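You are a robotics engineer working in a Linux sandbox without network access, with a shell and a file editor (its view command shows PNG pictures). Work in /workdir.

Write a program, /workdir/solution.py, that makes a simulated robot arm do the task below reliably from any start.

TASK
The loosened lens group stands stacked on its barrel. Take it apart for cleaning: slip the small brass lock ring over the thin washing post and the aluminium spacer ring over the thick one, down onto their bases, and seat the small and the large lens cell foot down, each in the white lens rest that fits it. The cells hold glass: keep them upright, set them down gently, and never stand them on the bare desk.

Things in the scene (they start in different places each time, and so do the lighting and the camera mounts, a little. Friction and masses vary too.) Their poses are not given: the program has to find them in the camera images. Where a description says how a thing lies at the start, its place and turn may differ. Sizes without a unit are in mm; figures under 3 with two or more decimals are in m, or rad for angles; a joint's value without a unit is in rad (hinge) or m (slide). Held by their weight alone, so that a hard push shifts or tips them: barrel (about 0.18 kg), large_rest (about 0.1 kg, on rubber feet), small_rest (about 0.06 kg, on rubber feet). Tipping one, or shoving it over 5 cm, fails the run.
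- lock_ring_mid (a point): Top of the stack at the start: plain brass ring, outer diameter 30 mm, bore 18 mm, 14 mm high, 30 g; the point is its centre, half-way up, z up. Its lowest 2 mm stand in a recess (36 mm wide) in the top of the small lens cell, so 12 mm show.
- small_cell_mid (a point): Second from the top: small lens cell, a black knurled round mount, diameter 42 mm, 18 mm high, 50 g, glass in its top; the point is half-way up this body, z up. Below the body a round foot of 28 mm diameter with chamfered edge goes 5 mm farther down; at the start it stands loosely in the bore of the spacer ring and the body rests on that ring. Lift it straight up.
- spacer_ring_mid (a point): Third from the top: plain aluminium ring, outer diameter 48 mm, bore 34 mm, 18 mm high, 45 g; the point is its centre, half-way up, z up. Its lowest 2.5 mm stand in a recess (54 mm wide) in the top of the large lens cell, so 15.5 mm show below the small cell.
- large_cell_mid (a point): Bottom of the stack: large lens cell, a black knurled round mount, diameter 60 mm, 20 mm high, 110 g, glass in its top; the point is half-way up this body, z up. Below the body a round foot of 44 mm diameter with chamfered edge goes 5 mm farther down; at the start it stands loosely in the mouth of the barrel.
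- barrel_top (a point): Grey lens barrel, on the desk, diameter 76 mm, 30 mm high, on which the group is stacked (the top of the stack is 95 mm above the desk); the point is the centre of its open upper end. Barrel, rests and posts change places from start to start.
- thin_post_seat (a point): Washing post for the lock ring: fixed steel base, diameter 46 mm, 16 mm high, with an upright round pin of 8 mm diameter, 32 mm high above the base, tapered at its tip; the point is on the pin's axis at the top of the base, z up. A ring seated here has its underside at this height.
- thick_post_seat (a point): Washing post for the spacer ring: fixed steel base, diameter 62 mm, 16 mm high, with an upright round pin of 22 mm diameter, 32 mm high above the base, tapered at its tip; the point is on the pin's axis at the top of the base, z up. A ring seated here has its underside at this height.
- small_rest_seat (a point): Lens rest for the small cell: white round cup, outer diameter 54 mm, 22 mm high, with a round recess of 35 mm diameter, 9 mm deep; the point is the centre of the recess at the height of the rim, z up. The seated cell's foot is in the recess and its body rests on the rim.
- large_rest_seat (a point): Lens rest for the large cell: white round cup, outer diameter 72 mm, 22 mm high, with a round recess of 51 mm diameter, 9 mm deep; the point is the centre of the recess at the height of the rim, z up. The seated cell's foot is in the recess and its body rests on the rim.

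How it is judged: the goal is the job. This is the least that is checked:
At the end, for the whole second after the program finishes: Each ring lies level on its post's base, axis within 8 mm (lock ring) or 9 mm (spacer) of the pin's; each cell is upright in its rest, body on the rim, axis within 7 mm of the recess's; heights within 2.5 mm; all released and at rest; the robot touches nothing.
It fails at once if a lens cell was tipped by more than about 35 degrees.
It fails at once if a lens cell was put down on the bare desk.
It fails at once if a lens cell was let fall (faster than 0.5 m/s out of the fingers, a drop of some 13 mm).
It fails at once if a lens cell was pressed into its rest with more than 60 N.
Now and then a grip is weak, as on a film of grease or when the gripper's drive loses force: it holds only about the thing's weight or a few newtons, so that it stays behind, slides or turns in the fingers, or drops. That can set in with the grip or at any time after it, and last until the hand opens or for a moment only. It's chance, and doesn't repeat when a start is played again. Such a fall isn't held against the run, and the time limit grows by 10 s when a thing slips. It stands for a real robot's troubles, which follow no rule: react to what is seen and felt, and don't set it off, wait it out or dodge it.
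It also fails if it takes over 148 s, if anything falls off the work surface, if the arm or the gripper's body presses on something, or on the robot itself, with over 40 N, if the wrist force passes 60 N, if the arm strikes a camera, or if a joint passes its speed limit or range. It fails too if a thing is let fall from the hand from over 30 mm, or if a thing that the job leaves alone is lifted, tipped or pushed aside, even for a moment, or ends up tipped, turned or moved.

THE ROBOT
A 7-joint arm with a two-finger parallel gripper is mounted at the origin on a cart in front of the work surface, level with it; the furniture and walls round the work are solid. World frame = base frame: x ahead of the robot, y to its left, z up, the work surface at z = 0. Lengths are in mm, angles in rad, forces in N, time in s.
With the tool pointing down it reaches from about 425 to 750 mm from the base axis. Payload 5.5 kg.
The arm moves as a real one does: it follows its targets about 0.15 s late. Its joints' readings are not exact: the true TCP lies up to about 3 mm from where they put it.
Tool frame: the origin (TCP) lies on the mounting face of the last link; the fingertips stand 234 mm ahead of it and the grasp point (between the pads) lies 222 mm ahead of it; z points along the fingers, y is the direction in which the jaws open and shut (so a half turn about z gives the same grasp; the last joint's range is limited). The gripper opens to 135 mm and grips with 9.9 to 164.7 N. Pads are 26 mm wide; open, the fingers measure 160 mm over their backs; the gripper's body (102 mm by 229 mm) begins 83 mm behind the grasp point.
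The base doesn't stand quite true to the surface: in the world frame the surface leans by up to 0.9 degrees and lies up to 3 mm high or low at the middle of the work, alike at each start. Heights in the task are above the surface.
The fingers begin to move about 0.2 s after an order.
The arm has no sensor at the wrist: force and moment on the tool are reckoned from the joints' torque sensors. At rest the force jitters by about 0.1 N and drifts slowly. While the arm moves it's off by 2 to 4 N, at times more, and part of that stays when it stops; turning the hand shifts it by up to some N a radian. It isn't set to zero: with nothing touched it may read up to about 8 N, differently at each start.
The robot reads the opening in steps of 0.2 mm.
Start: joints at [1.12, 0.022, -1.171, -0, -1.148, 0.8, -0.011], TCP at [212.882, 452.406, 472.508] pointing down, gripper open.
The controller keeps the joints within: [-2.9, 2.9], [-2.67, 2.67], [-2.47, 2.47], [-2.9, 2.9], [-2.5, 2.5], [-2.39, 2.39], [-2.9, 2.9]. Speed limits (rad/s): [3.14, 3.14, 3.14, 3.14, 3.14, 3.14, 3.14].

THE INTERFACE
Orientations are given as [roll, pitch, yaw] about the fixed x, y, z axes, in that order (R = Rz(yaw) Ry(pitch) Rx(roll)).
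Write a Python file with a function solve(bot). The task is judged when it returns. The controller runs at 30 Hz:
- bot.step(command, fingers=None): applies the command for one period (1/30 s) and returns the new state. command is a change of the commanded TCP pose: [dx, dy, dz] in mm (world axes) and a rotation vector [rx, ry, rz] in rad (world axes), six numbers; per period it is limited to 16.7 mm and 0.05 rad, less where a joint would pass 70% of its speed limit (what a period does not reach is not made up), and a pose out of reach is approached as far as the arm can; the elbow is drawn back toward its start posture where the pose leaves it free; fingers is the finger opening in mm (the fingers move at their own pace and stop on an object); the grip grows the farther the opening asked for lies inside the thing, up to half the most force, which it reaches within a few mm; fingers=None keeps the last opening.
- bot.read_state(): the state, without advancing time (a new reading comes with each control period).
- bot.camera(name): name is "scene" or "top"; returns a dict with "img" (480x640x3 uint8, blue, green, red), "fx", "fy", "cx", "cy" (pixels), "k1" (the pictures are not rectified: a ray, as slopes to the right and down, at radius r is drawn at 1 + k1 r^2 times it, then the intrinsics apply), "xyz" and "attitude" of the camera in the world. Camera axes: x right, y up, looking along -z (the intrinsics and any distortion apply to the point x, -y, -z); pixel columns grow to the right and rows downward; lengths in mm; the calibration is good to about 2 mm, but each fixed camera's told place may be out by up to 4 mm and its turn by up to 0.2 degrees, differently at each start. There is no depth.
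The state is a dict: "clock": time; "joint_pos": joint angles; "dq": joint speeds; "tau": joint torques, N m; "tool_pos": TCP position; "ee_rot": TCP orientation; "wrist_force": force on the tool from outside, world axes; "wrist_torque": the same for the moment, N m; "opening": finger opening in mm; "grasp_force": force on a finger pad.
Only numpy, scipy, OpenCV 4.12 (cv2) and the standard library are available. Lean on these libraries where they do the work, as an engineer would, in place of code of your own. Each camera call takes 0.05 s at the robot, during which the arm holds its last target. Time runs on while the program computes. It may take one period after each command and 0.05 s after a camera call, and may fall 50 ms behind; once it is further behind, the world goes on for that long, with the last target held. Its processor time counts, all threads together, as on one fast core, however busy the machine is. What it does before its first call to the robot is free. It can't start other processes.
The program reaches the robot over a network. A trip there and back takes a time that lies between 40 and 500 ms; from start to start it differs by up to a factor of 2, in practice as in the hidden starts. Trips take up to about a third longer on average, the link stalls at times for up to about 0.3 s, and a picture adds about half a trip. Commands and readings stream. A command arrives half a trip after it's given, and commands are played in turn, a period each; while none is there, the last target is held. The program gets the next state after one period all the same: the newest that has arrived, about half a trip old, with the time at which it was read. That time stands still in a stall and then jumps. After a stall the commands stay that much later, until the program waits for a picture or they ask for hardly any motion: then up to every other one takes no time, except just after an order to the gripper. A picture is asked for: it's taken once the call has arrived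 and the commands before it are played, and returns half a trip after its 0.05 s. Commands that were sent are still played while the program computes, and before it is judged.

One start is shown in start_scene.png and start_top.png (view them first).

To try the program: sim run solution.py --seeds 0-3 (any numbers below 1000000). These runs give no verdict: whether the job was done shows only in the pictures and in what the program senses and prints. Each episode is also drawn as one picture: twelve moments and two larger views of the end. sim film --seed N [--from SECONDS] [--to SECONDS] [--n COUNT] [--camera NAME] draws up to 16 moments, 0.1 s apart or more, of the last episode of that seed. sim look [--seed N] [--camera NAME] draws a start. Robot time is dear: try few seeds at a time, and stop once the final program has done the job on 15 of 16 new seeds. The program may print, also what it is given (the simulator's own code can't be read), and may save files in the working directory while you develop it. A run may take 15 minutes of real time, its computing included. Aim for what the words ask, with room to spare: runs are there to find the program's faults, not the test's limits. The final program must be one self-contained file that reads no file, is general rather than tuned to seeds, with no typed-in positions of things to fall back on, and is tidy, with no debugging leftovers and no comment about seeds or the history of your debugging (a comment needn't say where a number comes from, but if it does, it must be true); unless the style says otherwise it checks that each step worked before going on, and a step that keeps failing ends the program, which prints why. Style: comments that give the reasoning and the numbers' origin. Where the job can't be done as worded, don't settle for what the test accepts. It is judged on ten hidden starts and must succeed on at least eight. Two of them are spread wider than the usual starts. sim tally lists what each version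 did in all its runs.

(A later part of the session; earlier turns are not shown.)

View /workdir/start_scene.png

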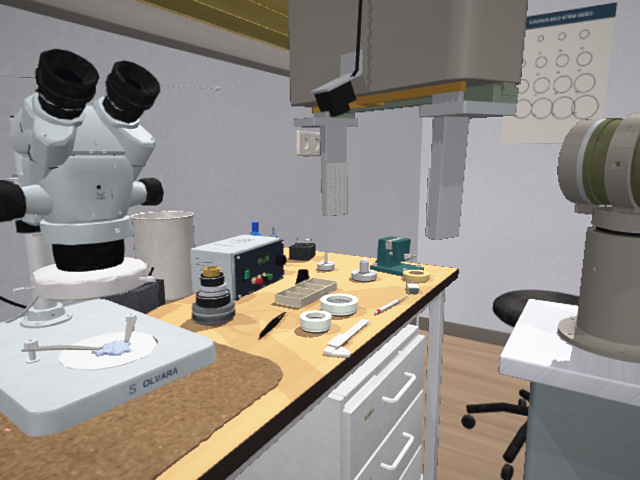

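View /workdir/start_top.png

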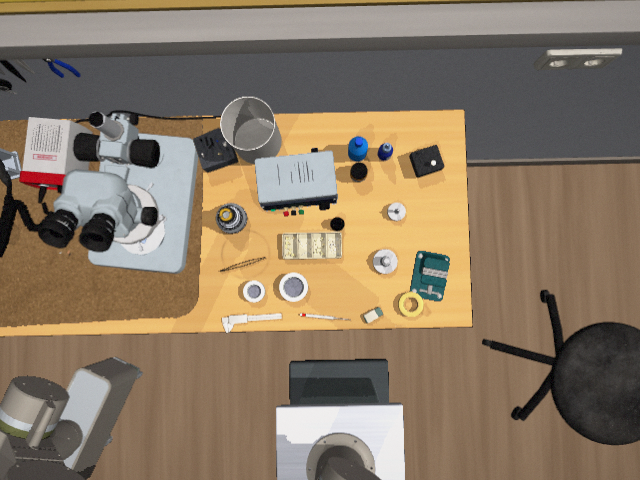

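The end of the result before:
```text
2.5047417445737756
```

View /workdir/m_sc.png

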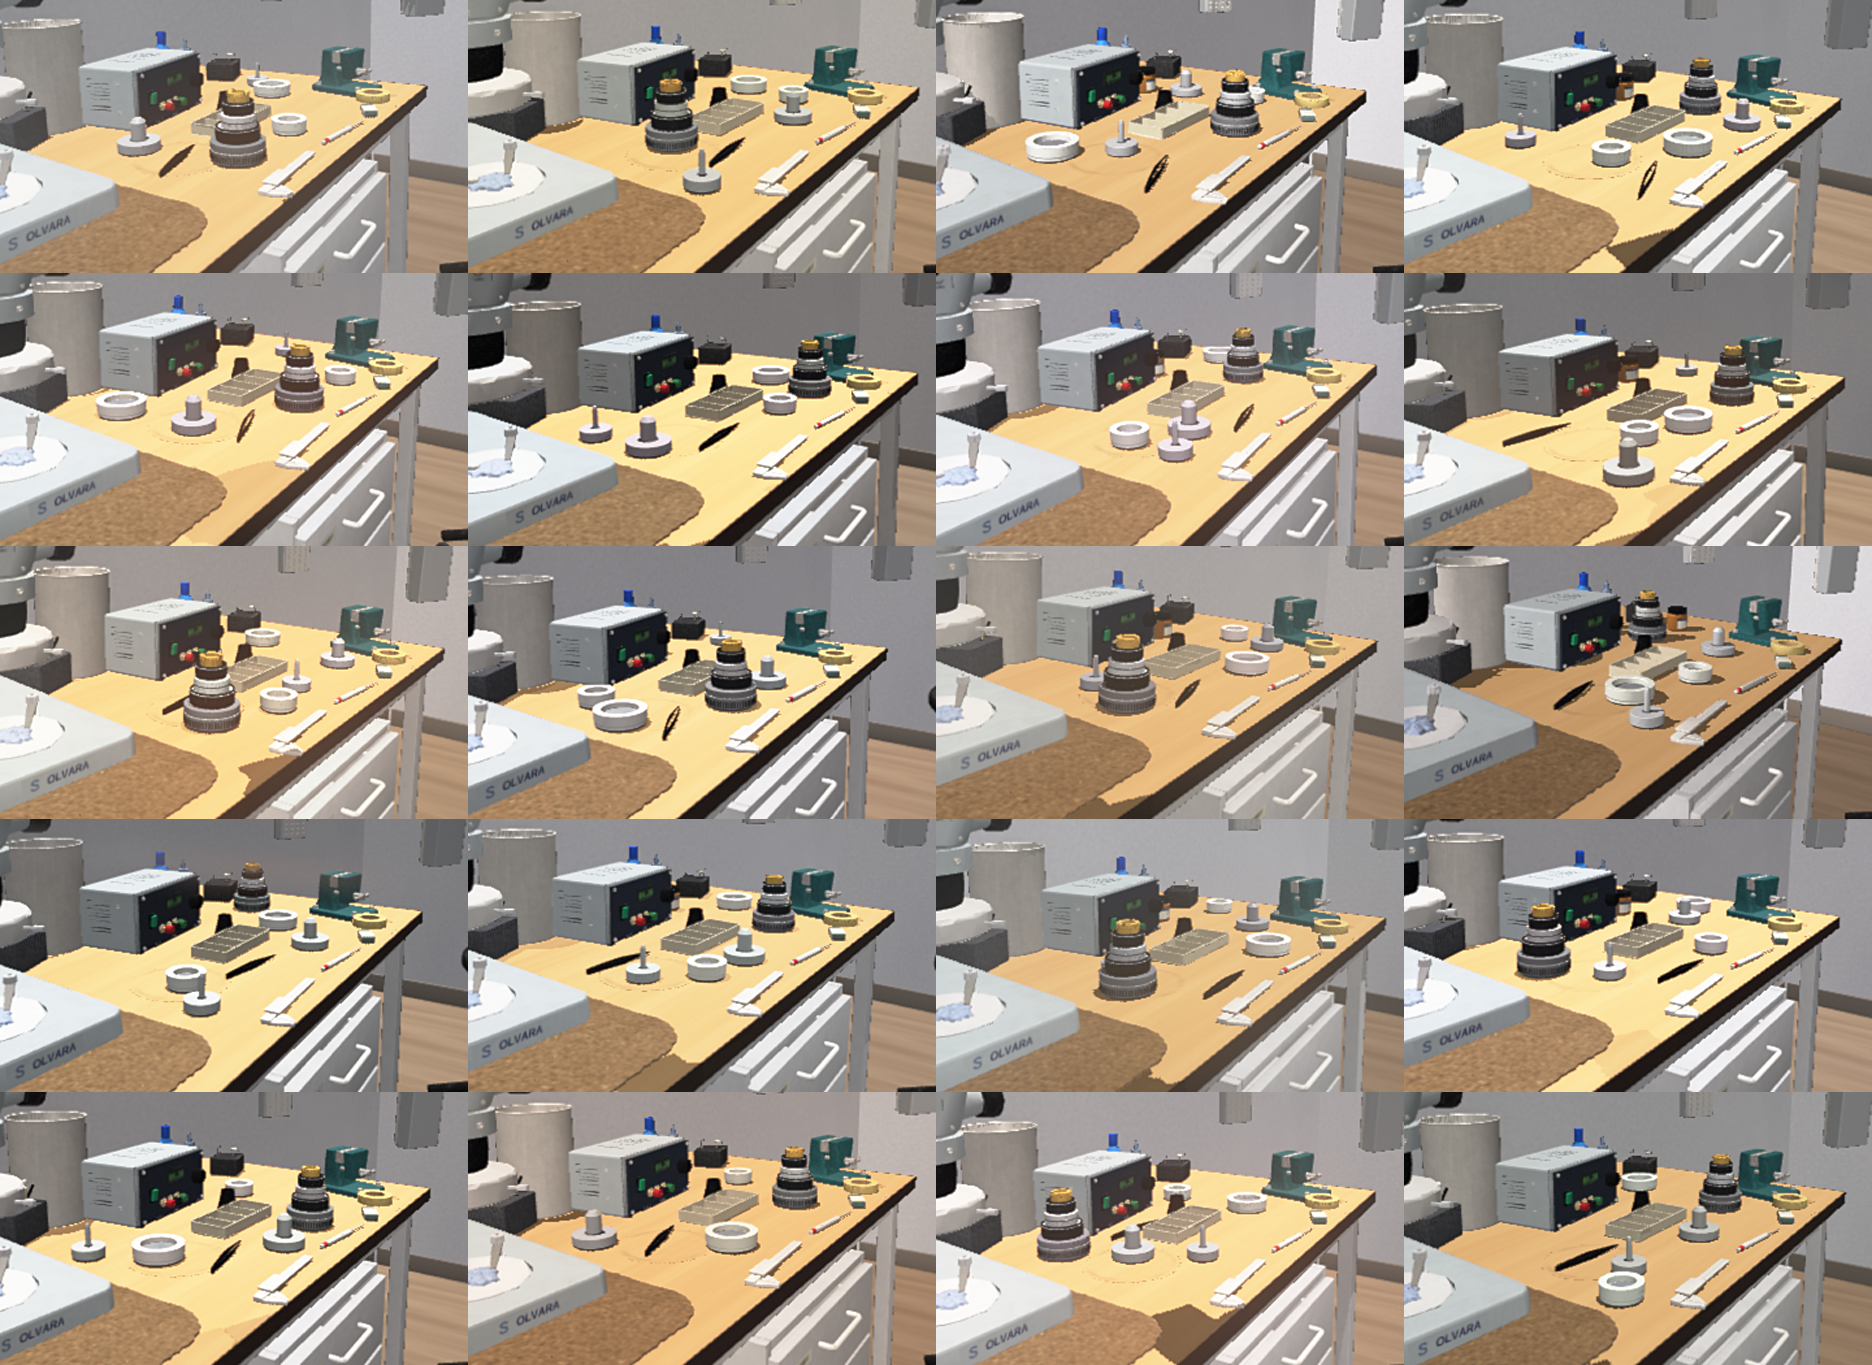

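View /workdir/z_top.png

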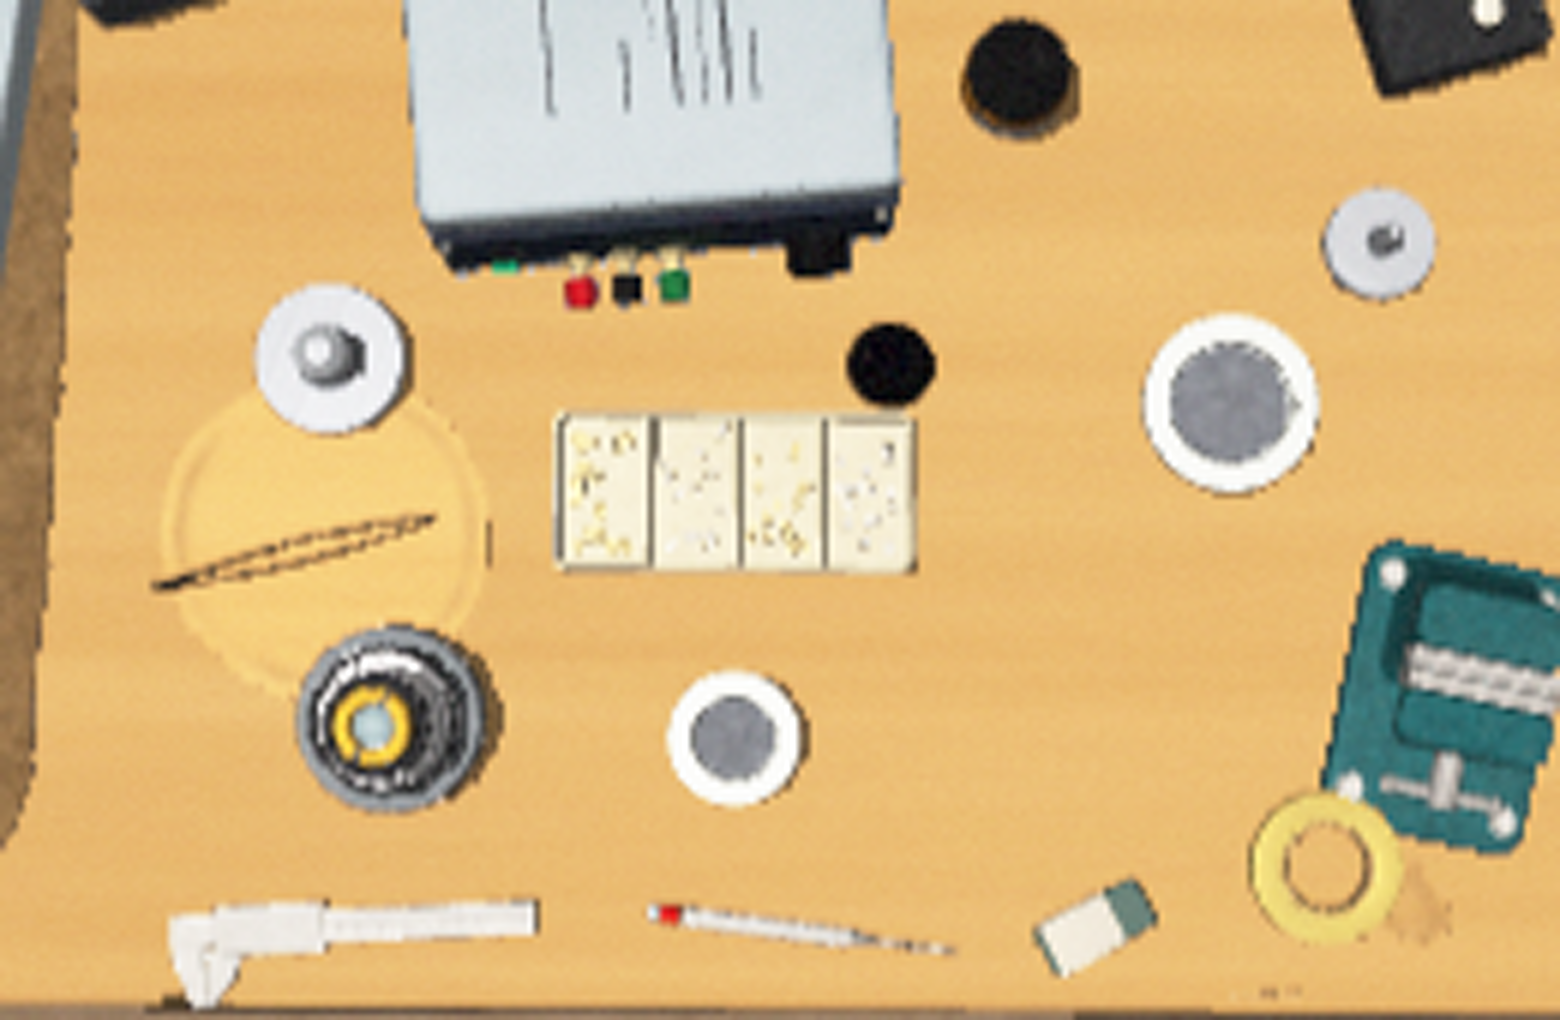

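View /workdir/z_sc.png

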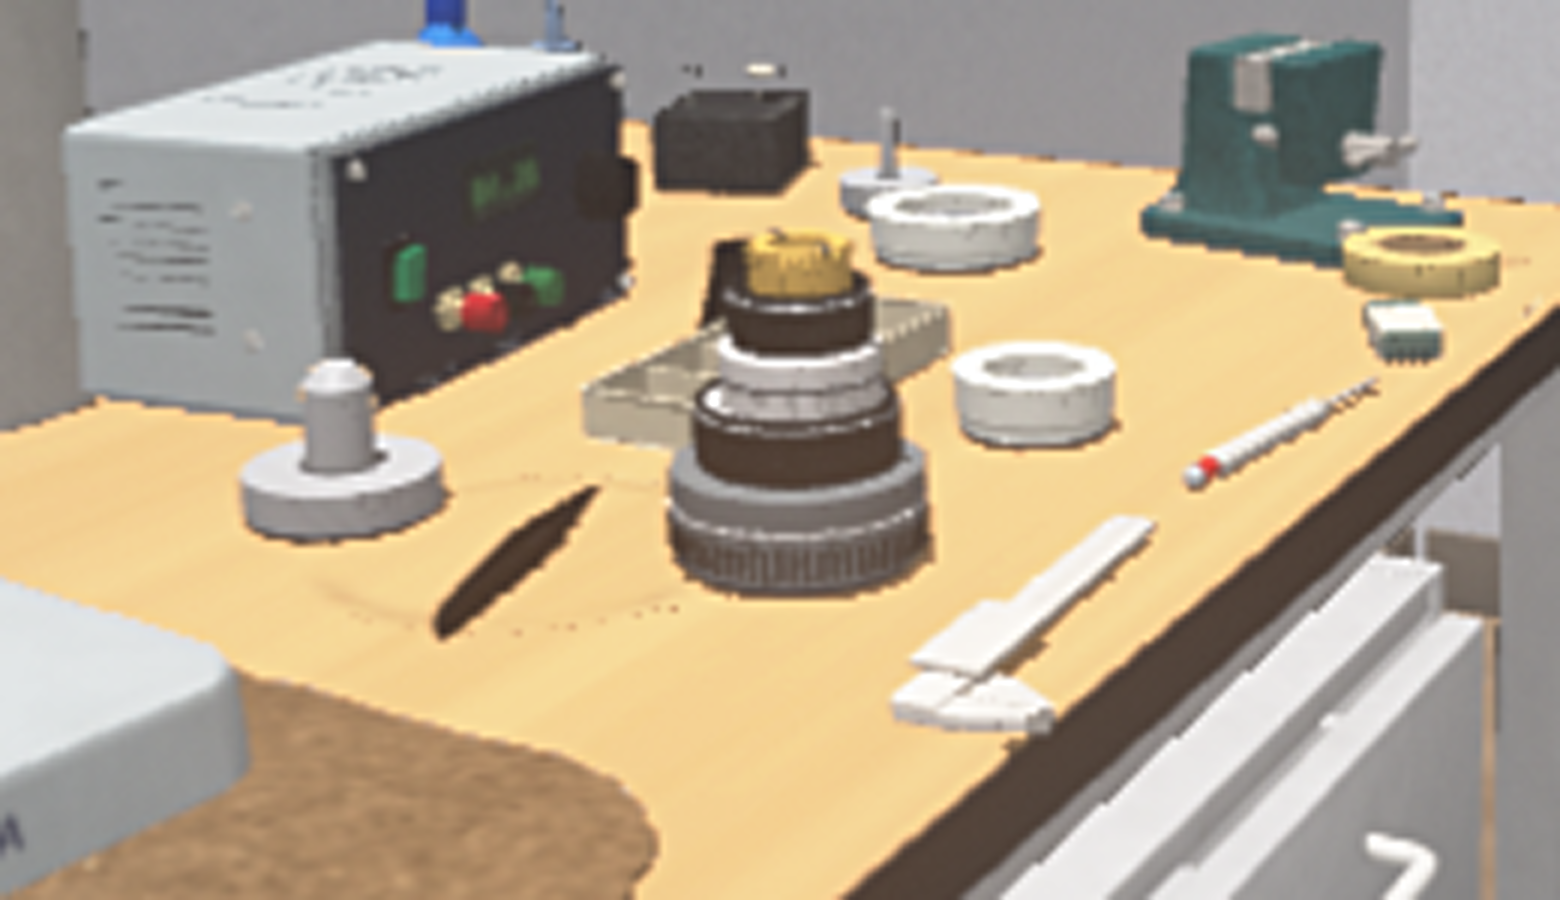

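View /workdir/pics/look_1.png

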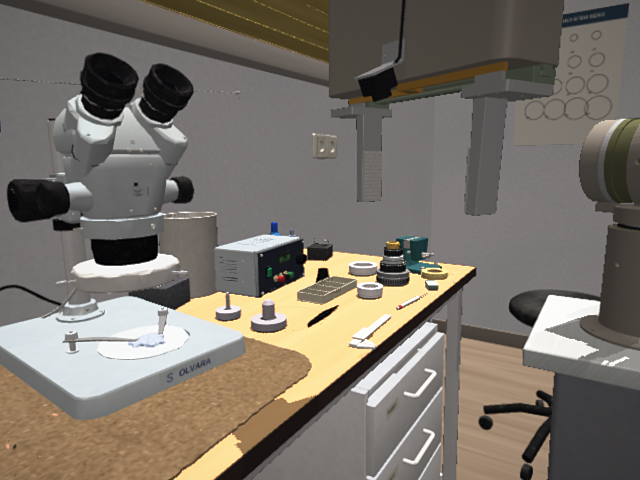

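```bash
cd /workdir; cat > v0.py <<'E'
import pickle,cv2,numpy as np
from scipy.spatial.transform import Rotation as Rot
def proj(c,P):
    q=(np.asarray(P,float)-c['xyz'])@Rot.from_euler('xyz',c['attitude']).as_matrix()
    a=q[...,0]/-q[...,2]; b=q[...,1]/q[...,2]; k=1+c['k1']*(a*a+b*b)
    return np.stack([c['cx']+c['fx']*a*k,c['cy']+c['fy']*b*k],-1)
def ray(c,u,v):
    a=(u-c['cx'])/c['fx'];b=(v-c['cy'])/c['fy'];k=1
    for _ in range(5): k=1+c['k1']*(a*a+b*b)/k/k
    return Rot.from_euler('xyz',c['attitude']).as_matrix()@[a/k,-b/k,-1]
def load(i): return pickle.load(open('data/s%d.pkl'%i,'rb'))
if __name__=='__main__':
    X,Y=np.meshgrid(np.arange(950,330,-1.),np.arange(650,-350,-1.),indexing='ij')
    ims=[]
    for i in range(20):
        c=load(i)['top'][0]
        ims.append(cv2.remap(c['img'],proj(c,np.stack([X,Y,0*X],-1)).astype('f4'),None,cv2.INTER_CUBIC))
    a=np.array(ims); m=np.median(a,0).astype('u1')
    k=(a[...,0].astype(int)-a[...,2]).argmax(0); o=np.take_along_axis(a,k[None,...,None],0)[0].copy()
    for im in (m,o):
        for x in range(400,950,100): cv2.line(im,(0,950-x),(1000,950-x),(0,0,255)); cv2.putText(im,str(x),(0,950-x),0,.5,(255,0,0))
        for y in range(-300,650,100): cv2.line(im,(650-y,0),(650-y,700),(0,0,255)); cv2.putText(im,str(y),(650-y,15),0,.5,(255,0,0))
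    cv2.imwrite('o.png',np.vstack([m,o]))
    d=load(0);t=d['top'][0];s=d['scene'][0]
    def tri(a,b):
        r1=ray(t,200+a[0]/6-.42,170+a[1]/6-.42);r2=ray(s,180+b[0]/6-.42,220+b[1]/6-.42)
        l=np.linalg.lstsq(np.c_[r1,-r2],s['xyz']-t['xyz'],rcond=None)[0];print(t['xyz']+l[0]*r1,s['xyz']+l[1]*r2)
    tri((422,225),(325,150));tri((898,190),(615,55));tri((372,726),(800,240));tri((318,350),(336,362));tri((1392,237),(887,108));tri((1410,665),(1250,55))
E
python3 v0.py
```

View /workdir/o.png

```text
[655.07058068 181.73359163 100.7588836 ] [647.65721285 175.63186066  99.18347819]
[669.65711019  -3.78413548 102.3622007 ] [661.19933973  -9.55595486 101.4130653 ]
[460.33142958 199.38739599  94.56914181] [453.64132953 195.40162156  94.2511806 ]
[610.91776313 228.7265932   46.22931332] [605.01497774 223.97105585  45.06285186]
[ 659.35479629 -207.40884924   46.86228011] [ 653.60457847 -210.62847486   46.74347565]
[ 485.55284423 -206.11211432   83.71569301] [ 478.16496574 -209.17319257   84.32056684]
```

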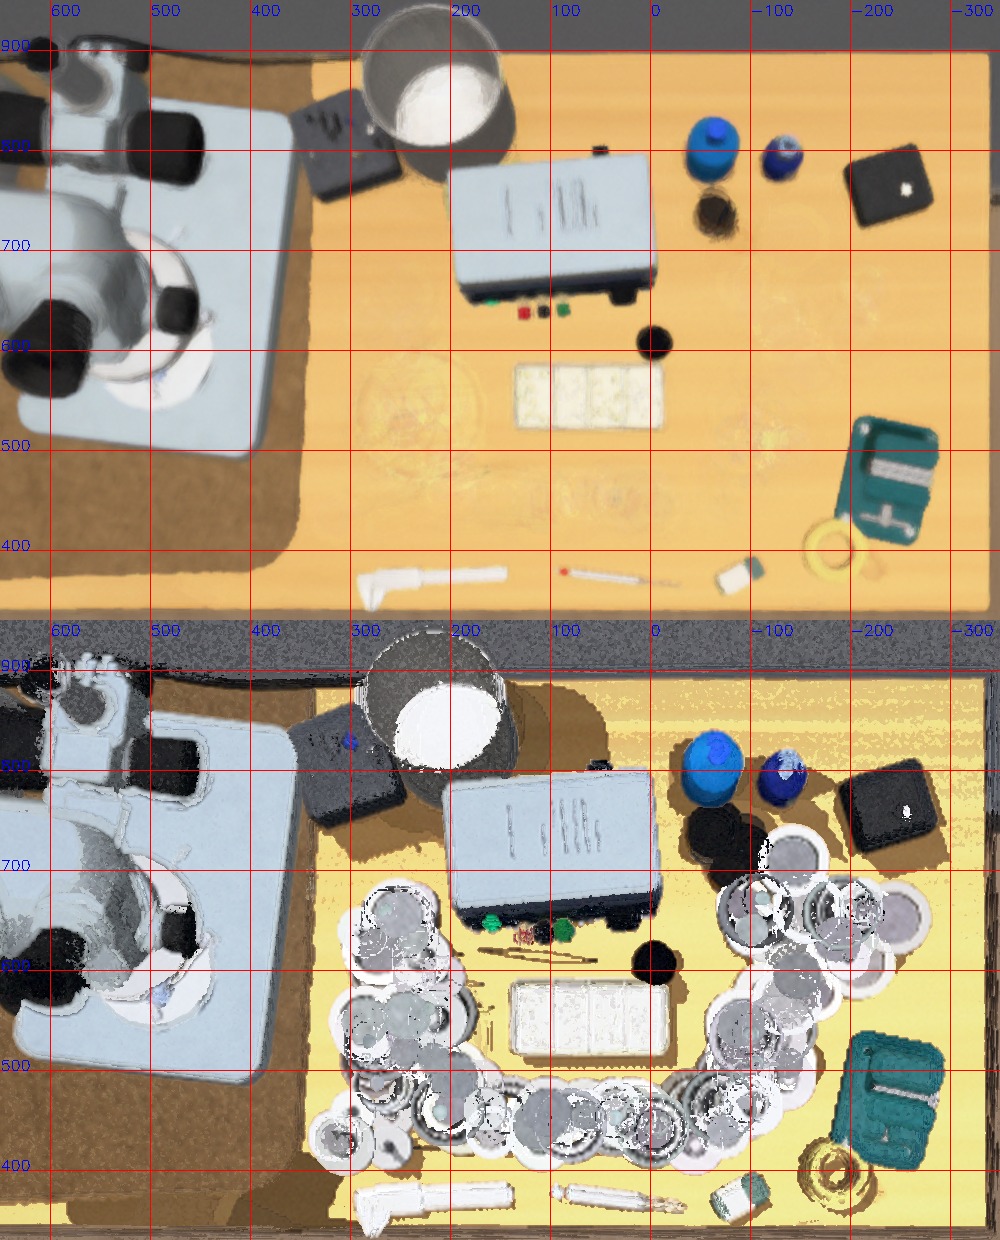

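```bash
cd /workdir; cat > vis.py <<'E'
import cv2, numpy as np
from scipy.optimize import least_squares
from scipy.spatial.transform import Rotation
from collections import namedtuple
class View:
    def __init__(s, shots):
        c=shots[0]; s.img=np.mean([k['img'] for k in shots],axis=0,dtype=np.float32)
        s.f=np.array([c['fx'],c['fy']]); s.c=np.array([c['cx'],c['cy']]); s.k1=c['k1']
        s.origin=np.array(c['xyz'],float); s.axes=Rotation.from_euler('xyz',c['attitude']).as_matrix()
    def project(s,P):
        q=(P-s.origin)@s.axes
        sl=q[...,:2]/q[...,2:]*[-1,1]
        return s.c+s.f*sl*(1+s.k1*(sl**2).sum(-1,keepdims=True))
    def sample(s,xy,h):
        P=np.concatenate([xy,np.full(xy.shape[:-1]+(1,),h)],-1)
        return cv2.remap(s.img,s.project(P).astype('f4'),None,cv2.INTER_LINEAR)
STEP=2.
GRID=np.stack(np.meshgrid(np.arange(340,820,STEP),np.arange(-360,430,STEP),indexing='ij'),-1)
# height, rings (outer radius, blue level rel. to desk)
M={'thin':(16,[(4,.2),(23,1)]),'thick':(16,[(11,.5),(31,1)]),'srest':(22,[(17.5,.35),(27,1)]),'lrest':(22,[(25.5,.35),(36,1)])}
def templ(rings,pad=7):
    n=int((rings[-1][0]+pad)/STEP); r=np.hypot(*np.mgrid[-n:n+1,-n:n+1])*STEP
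    t=np.zeros_like(r); 
    for R,l in rings[::-1]: t+=(l-t)*np.clip((R-r)/3+.5,0,1)
    return t.astype('f4'),n
def match(im,rings):
    t,n=templ(rings); return np.pad(cv2.matchTemplate(im,t,cv2.TM_CCOEFF_NORMED),n)
A=np.linspace(0,2*np.pi,72,endpoint=False); U=np.c_[np.cos(A),np.sin(A)]
def fit(v,xy,h,R,feat,span=5):
    for sp in (span,3):
        rr=np.arange(R-sp-3,R+sp+3.01,.25)
        p=feat(v.sample(xy+U[:,None]*rr[:,None],h))
        from scipy.ndimage import gaussian_filter1d
        g=-gaussian_filter1d(p,4,axis=1,order=1)[:,12:-12]
        pts=xy+U*rr[12:-12][g.argmax(1)][:,None]
        o=least_squares(lambda q:np.hypot(*(pts-q[:2]).T)-q[2],[*xy,R],loss='cauchy',f_scale=.5)
        xy=o.x[:2]
    return xy,o.x[2],np.median(abs(o.fun))
blue=lambda p:p[...,0]
yellow=lambda p:p[...,2]-p[...,0]
def survey(v,log=False):
    out={}
    im=v.sample(GRID,19.); desk=np.median(im.reshape(-1,3)[::7],0)
    grey=np.clip(((im[...,0]+10)/(im[...,2]+10)-desk[0]/desk[2])/(.9-desk[0]/desk[2]),0,1)
    for k,(h,rings) in M.items():
        s=np.minimum(match(im[...,0].copy(),rings),match(grey,[(rings[-1][0],1)]))
        i=np.unravel_index(s.argmax(),s.shape); b=s[i]
        s[np.linalg.norm(GRID-GRID[i],axis=-1)<30]=0
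        xy,r,e=fit(v,GRID[i],h,rings[-1][0],blue); out[k]=xy
        x=''
        if 'rest' in k: x=(fit(v,xy,h,rings[0][0],lambda p:-p[...,0])[0]-xy).round(1)
        if log: print(k,xy.round(1),'%.2f/%.2f r%.1f e%.2f'%(b,s.max(),r,e),x,end=' | ')
    im=v.sample(GRID,95.); s=match(yellow(im),[(9,-1),(15,.2),(38,-1)])
    i=np.unravel_index(s.argmax(),s.shape); b=s[i];s[np.linalg.norm(GRID-GRID[i],axis=-1)<40]=0
    s2=match(yellow(im),[(9,0),(15,1)]); s2[np.linalg.norm(GRID-GRID[i],axis=-1)>25]=0
    i=np.unravel_index(s2.argmax(),s.shape)
    xy,r,e=fit(v,GRID[i],95,15,yellow,3); out['stack']=xy
    bx,br,be=fit(v,xy,22,38,lambda p:(p[...,0]+10)/(p[...,2]+10),7)
    if log: print('stack',xy.round(1),'%.2f/%.2f %.2f r%.1f e%.2f'%(b,s.max(),s2.max(),r,e),(bx-xy).round(1),'%.1f'%br)
    return out
E
python3 - <<'E'
from vis import *; from v0 import load
for i in range(20): survey(View(load(i)['top']),1)
d=load(0)
cv2.imwrite('o.png',np.vstack([cv2.resize(d['top'][0]['img'][80:280,0:400],None,fx=4,fy=4,interpolation=cv2.INTER_CUBIC),cv2.resize(d['scene'][0]['img'][30:330,0:400],None,fx=4,fy=4,interpolation=cv2.INTER_CUBIC)]))
E
```

View /workdir/o.png

```text
thin [ 661.2 -208.4] 0.94/0.61 r22.7 e0.17  | thick [610.6 228.5] 0.90/0.76 r30.7 e0.28  | srest [454.6  60. ] 0.97/0.74 r27.3 e0.24 [-0.   0.2] | lrest [ 593.6 -144.9] 0.96/0.52 r36.3 e0.30 [0.1 0.2] | stack [460.2 199.5] 0.76/0.72 0.94 r15.2 e0.35 [1.7 0.4] 38.2
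thin [435.1 313.1] 0.93/0.59 r22.5 e0.26  | thick [457.8   6.6] 0.90/0.74 r30.5 e0.25  | srest [ 509.8 -107.7] 0.96/0.77 r27.0 e0.26 [-0.2 -0.3] | lrest [ 619.4 -134.3] 0.94/0.54 r36.1 e0.36 [0. 0.] | stack [ 338.8 -360.4] 0.75/0.74 0.00 r15.1 e1.59 [-4.7 -2.4] 37.6
thin [543.1 211.1] 0.87/0.62 r22.8 e0.27  | thick [ 635.5 -117.9] 0.84/0.76 r30.8 e0.26  | srest [ 506.5 -135.8] 0.94/0.68 r27.5 e0.26 [0.2 0.6] | lrest [619.3 268.3] 0.93/0.54 r36.4 e0.26 [-0.3  0.3] | stack [454.1  36. ] 0.93/0.76 0.97 r15.2 e0.20 [-1.2  0.3] 37.8
thin [662.7 233.8] 0.94/0.58 r22.6 e0.18  | thick [427.3 -43.1] 0.92/0.75 r30.6 e0.36  | srest [511.6 214.7] 0.95/0.76 r27.1 e0.26 [-0.1  0.3] | lrest [446.3 112.9] 0.96/0.53 r36.3 e0.29 [-0. -0.] | stack [534.  -92.2] 0.84/0.71 0.95 r14.8 e0.28 [-1.4 -1.3] 38.0
thin [ 611.3 -195.5] 0.92/0.58 r22.7 e0.25  | thick [526.4 244.7] 0.88/0.79 r30.5 e0.25  | srest [440.1 -71.7] 0.98/0.74 r27.1 e0.31 [ 0.1 -0. ] | lrest [653.3 249.5] 0.96/0.49 r36.0 e0.25 [-0.1  0. ] | stack [447.6  79.8] 0.91/0.71 0.96 r15.0 e0.23 [-1.2 -0.5] 37.6
thin [632.3 282.7] 0.94/0.63 r22.7 e0.25  | thick [536.8 284.1] 0.89/0.77 r30.5 e0.24  | srest [464.9  36.1] 0.96/0.75 r27.0 e0.25 [-0.3 -0.4] | lrest [ 567.8 -134.2] 0.93/0.52 r36.2 e0.27 [-0.2 -0.1] | stack [467.7 -85.4] 0.82/0.73 0.95 r15.1 e0.35 [-1.6 -0.5] 37.9
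thin [456.4 255.5] 0.92/0.59 r22.6 e0.19  | thick [482.8 174.9] 0.90/0.77 r30.6 e0.30  | srest [535.7 246.9] 0.95/0.76 r26.8 e0.18 [-0.4  0.5] | lrest [ 649.6 -239.8] 0.93/0.51 r36.1 e0.32 [-0.1  0.1] | stack [ 541.  -125.6] 0.76/0.73 0.92 r14.9 e0.25 [-1.5  0.1] 38.1
thin [ 630.9 -203.7] 0.89/0.57 r22.5 e0.24  | thick [426.6 303.4] 0.87/0.78 r30.5 e0.24  | srest [486.5 191.2] 0.96/0.75 r27.0 e0.23 [-0.2  0. ] | lrest [457.4 102.1] 0.98/0.54 r35.9 e0.21 [-0.5  0.3] | stack [464.2 -66.9] 0.83/0.69 0.93 r15.0 e0.25 [ 0.8 -0. ] 37.9
thin [460.3  65.4] 0.95/0.60 r22.8 e0.34  | thick [ 465.6 -101.8] 0.93/0.77 r30.9 e0.29  | srest [439.5 157.4] 0.96/0.75 r27.1 e0.32 [-0.3  0.2] | lrest [ 659.9 -154.7] 0.95/0.54 r36.3 e0.23 [-0.2  0. ] | stack [ 644.7 -142.2] 0.73/0.70 0.03 r17.4 e0.97 [0.9 0.1] 40.5
thin [ 668.  -208.8] 0.91/0.60 r22.9 e0.30  | thick [451.2  23.6] 0.91/0.76 r30.7 e0.19  | srest [629.8 235.4] 0.95/0.76 r27.1 e0.35 [ 0.  -0.2] | lrest [548.4 281.7] 0.93/0.47 r36.1 e0.25 [-0.1 -0.1] | stack [457.1 138.2] 0.88/0.74 0.94 r15.0 e0.26 [-0.6  0.8] 38.0
thin [592.4 234.6] 0.95/0.57 r22.3 e0.31  | thick [ 490.6 -132.7] 0.90/0.75 r30.7 e0.17  | srest [ 575.5 -162.2] 0.95/0.75 r27.3 e0.25 [ 0.1 -0.3] | lrest [456.6  17.8] 0.97/0.51 r36.1 e0.18 [ 0.1 -0.2] | stack [ 338.3 -361.3] 0.73/0.70 0.00 r14.5 e1.37 [-4.   0.4] 38.4
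thin [424.1 259.5] 0.91/0.55 r22.6 e0.25  | thick [495.3 -93.8] 0.85/0.77 r30.8 e0.29  | srest [456.7  68. ] 0.93/0.69 r27.2 e0.25 [0.4 0.5] | lrest [494.4 195.6] 0.94/0.49 r36.1 e0.20 [0.4 0.3] | stack [ 340.4 -356.4] 0.71/0.70 0.00 r15.7 e1.35 [ 1.  -1.1] 38.2
thin [458.5 294.8] 0.96/0.59 r22.8 e0.29  | thick [445.1  -7.6] 0.92/0.76 r30.7 e0.23  | srest [519. 242.] 0.96/0.76 r27.1 e0.16 [-0.3 -0.2] | lrest [545.3 -90. ] 0.97/0.54 r36.2 e0.30 [ 0.1 -0.1] | stack [ 652.4 -184.9] 0.72/0.71 0.88 r15.3 e0.29 [ 1.4 -1.5] 38.3
thin [529.1 254.5] 0.95/0.60 r22.7 e0.17  | thick [451.8 108.8] 0.94/0.78 r30.5 e0.25  | srest [463.  198.1] 0.97/0.76 r27.1 e0.15 [-0.   0.1] | lrest [ 630.2 -185.5] 0.97/0.56 r36.3 e0.20 [-0.1 -0.1] | stack [493.5 -79.3] 0.93/0.74 0.92 r14.8 e0.31 [-0.2 -3.2] 38.1
thin [591.9 206.3] 0.94/0.56 r22.4 e0.34  | thick [ 531.4 -124.8] 0.85/0.75 r30.6 e0.33  | srest [ 654.3 -216.8] 0.95/0.74 r27.4 e0.17 [-0.5 -0.4] | lrest [441.9   2.3] 0.96/0.53 r36.4 e0.36 [-0.3 -0.4] | stack [ 340.1 -355.4] 0.75/0.73 0.00 r14.5 e1.33 [-1.  -1.1] 38.9
thin [507.1 223.2] 0.93/0.54 r22.7 e0.30  | thick [ 576.4 -113.6] 0.88/0.74 r30.8 e0.24  | srest [446.6  30. ] 0.96/0.72 r27.0 e0.26 [-0.1 -0.3] | lrest [ 606.4 -204.9] 0.92/0.54 r36.2 e0.20 [ 0. -0.] | stack [ 339.  -360.2] 0.73/0.70 0.00 r15.4 e1.78 [1.2 1.5] 37.1
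thin [638.7 287.8] 0.92/0.57 r22.8 e0.26  | thick [430.7 107.1] 0.90/0.77 r30.7 e0.27  | srest [ 639.4 -100.2] 0.93/0.76 r27.2 e0.26 [-0.1 -0.4] | lrest [553.5 241.4] 0.97/0.51 r36.1 e0.25 [-0.  0.] | stack [443.2  -1.8] 0.92/0.71 0.94 r15.1 e0.37 [-1.6  0.2] 37.8
thin [ 506.  -136.2] 0.94/0.58 r22.4 e0.31  | thick [623.  275.8] 0.88/0.74 r30.5 e0.24  | srest [ 624.6 -125.3] 0.96/0.76 r26.9 e0.25 [-0.  0.] | lrest [453.1 187.8] 0.97/0.48 r35.9 e0.17 [0.  0.2] | stack [466.6 -41.5] 0.90/0.74 0.94 r15.0 e0.24 [-2.4 -0.4] 37.9
thin [460.8 164.7] 0.93/0.58 r22.4 e0.36  | thick [549.4 211.8] 0.89/0.77 r30.4 e0.27  | srest [663.9 -91. ] 0.97/0.76 r27.0 e0.28 [ 0.2 -0. ] | lrest [512.5 -89. ] 0.97/0.52 r36.0 e0.28 [-0.2 -0. ] | stack [647.2 249.9] 0.72/0.71 0.82 r15.0 e0.26 [-1.5 -0.8] 38.3
thin [472.7 239.2] 0.92/0.60 r22.3 e0.23  | thick [461.1  65.4] 0.91/0.77 r30.4 e0.23  | srest [434.3 311.1] 0.96/0.77 r27.0 e0.28 [-0.2  0.1] | lrest [ 705.7 -140. ] 0.96/0.55 r36.1 e0.34 [-0.1 -0.1] | stack [505.1 -97.3] 0.80/0.75 0.91 r14.8 e0.29 [-0.7  0.4] 37.9
```

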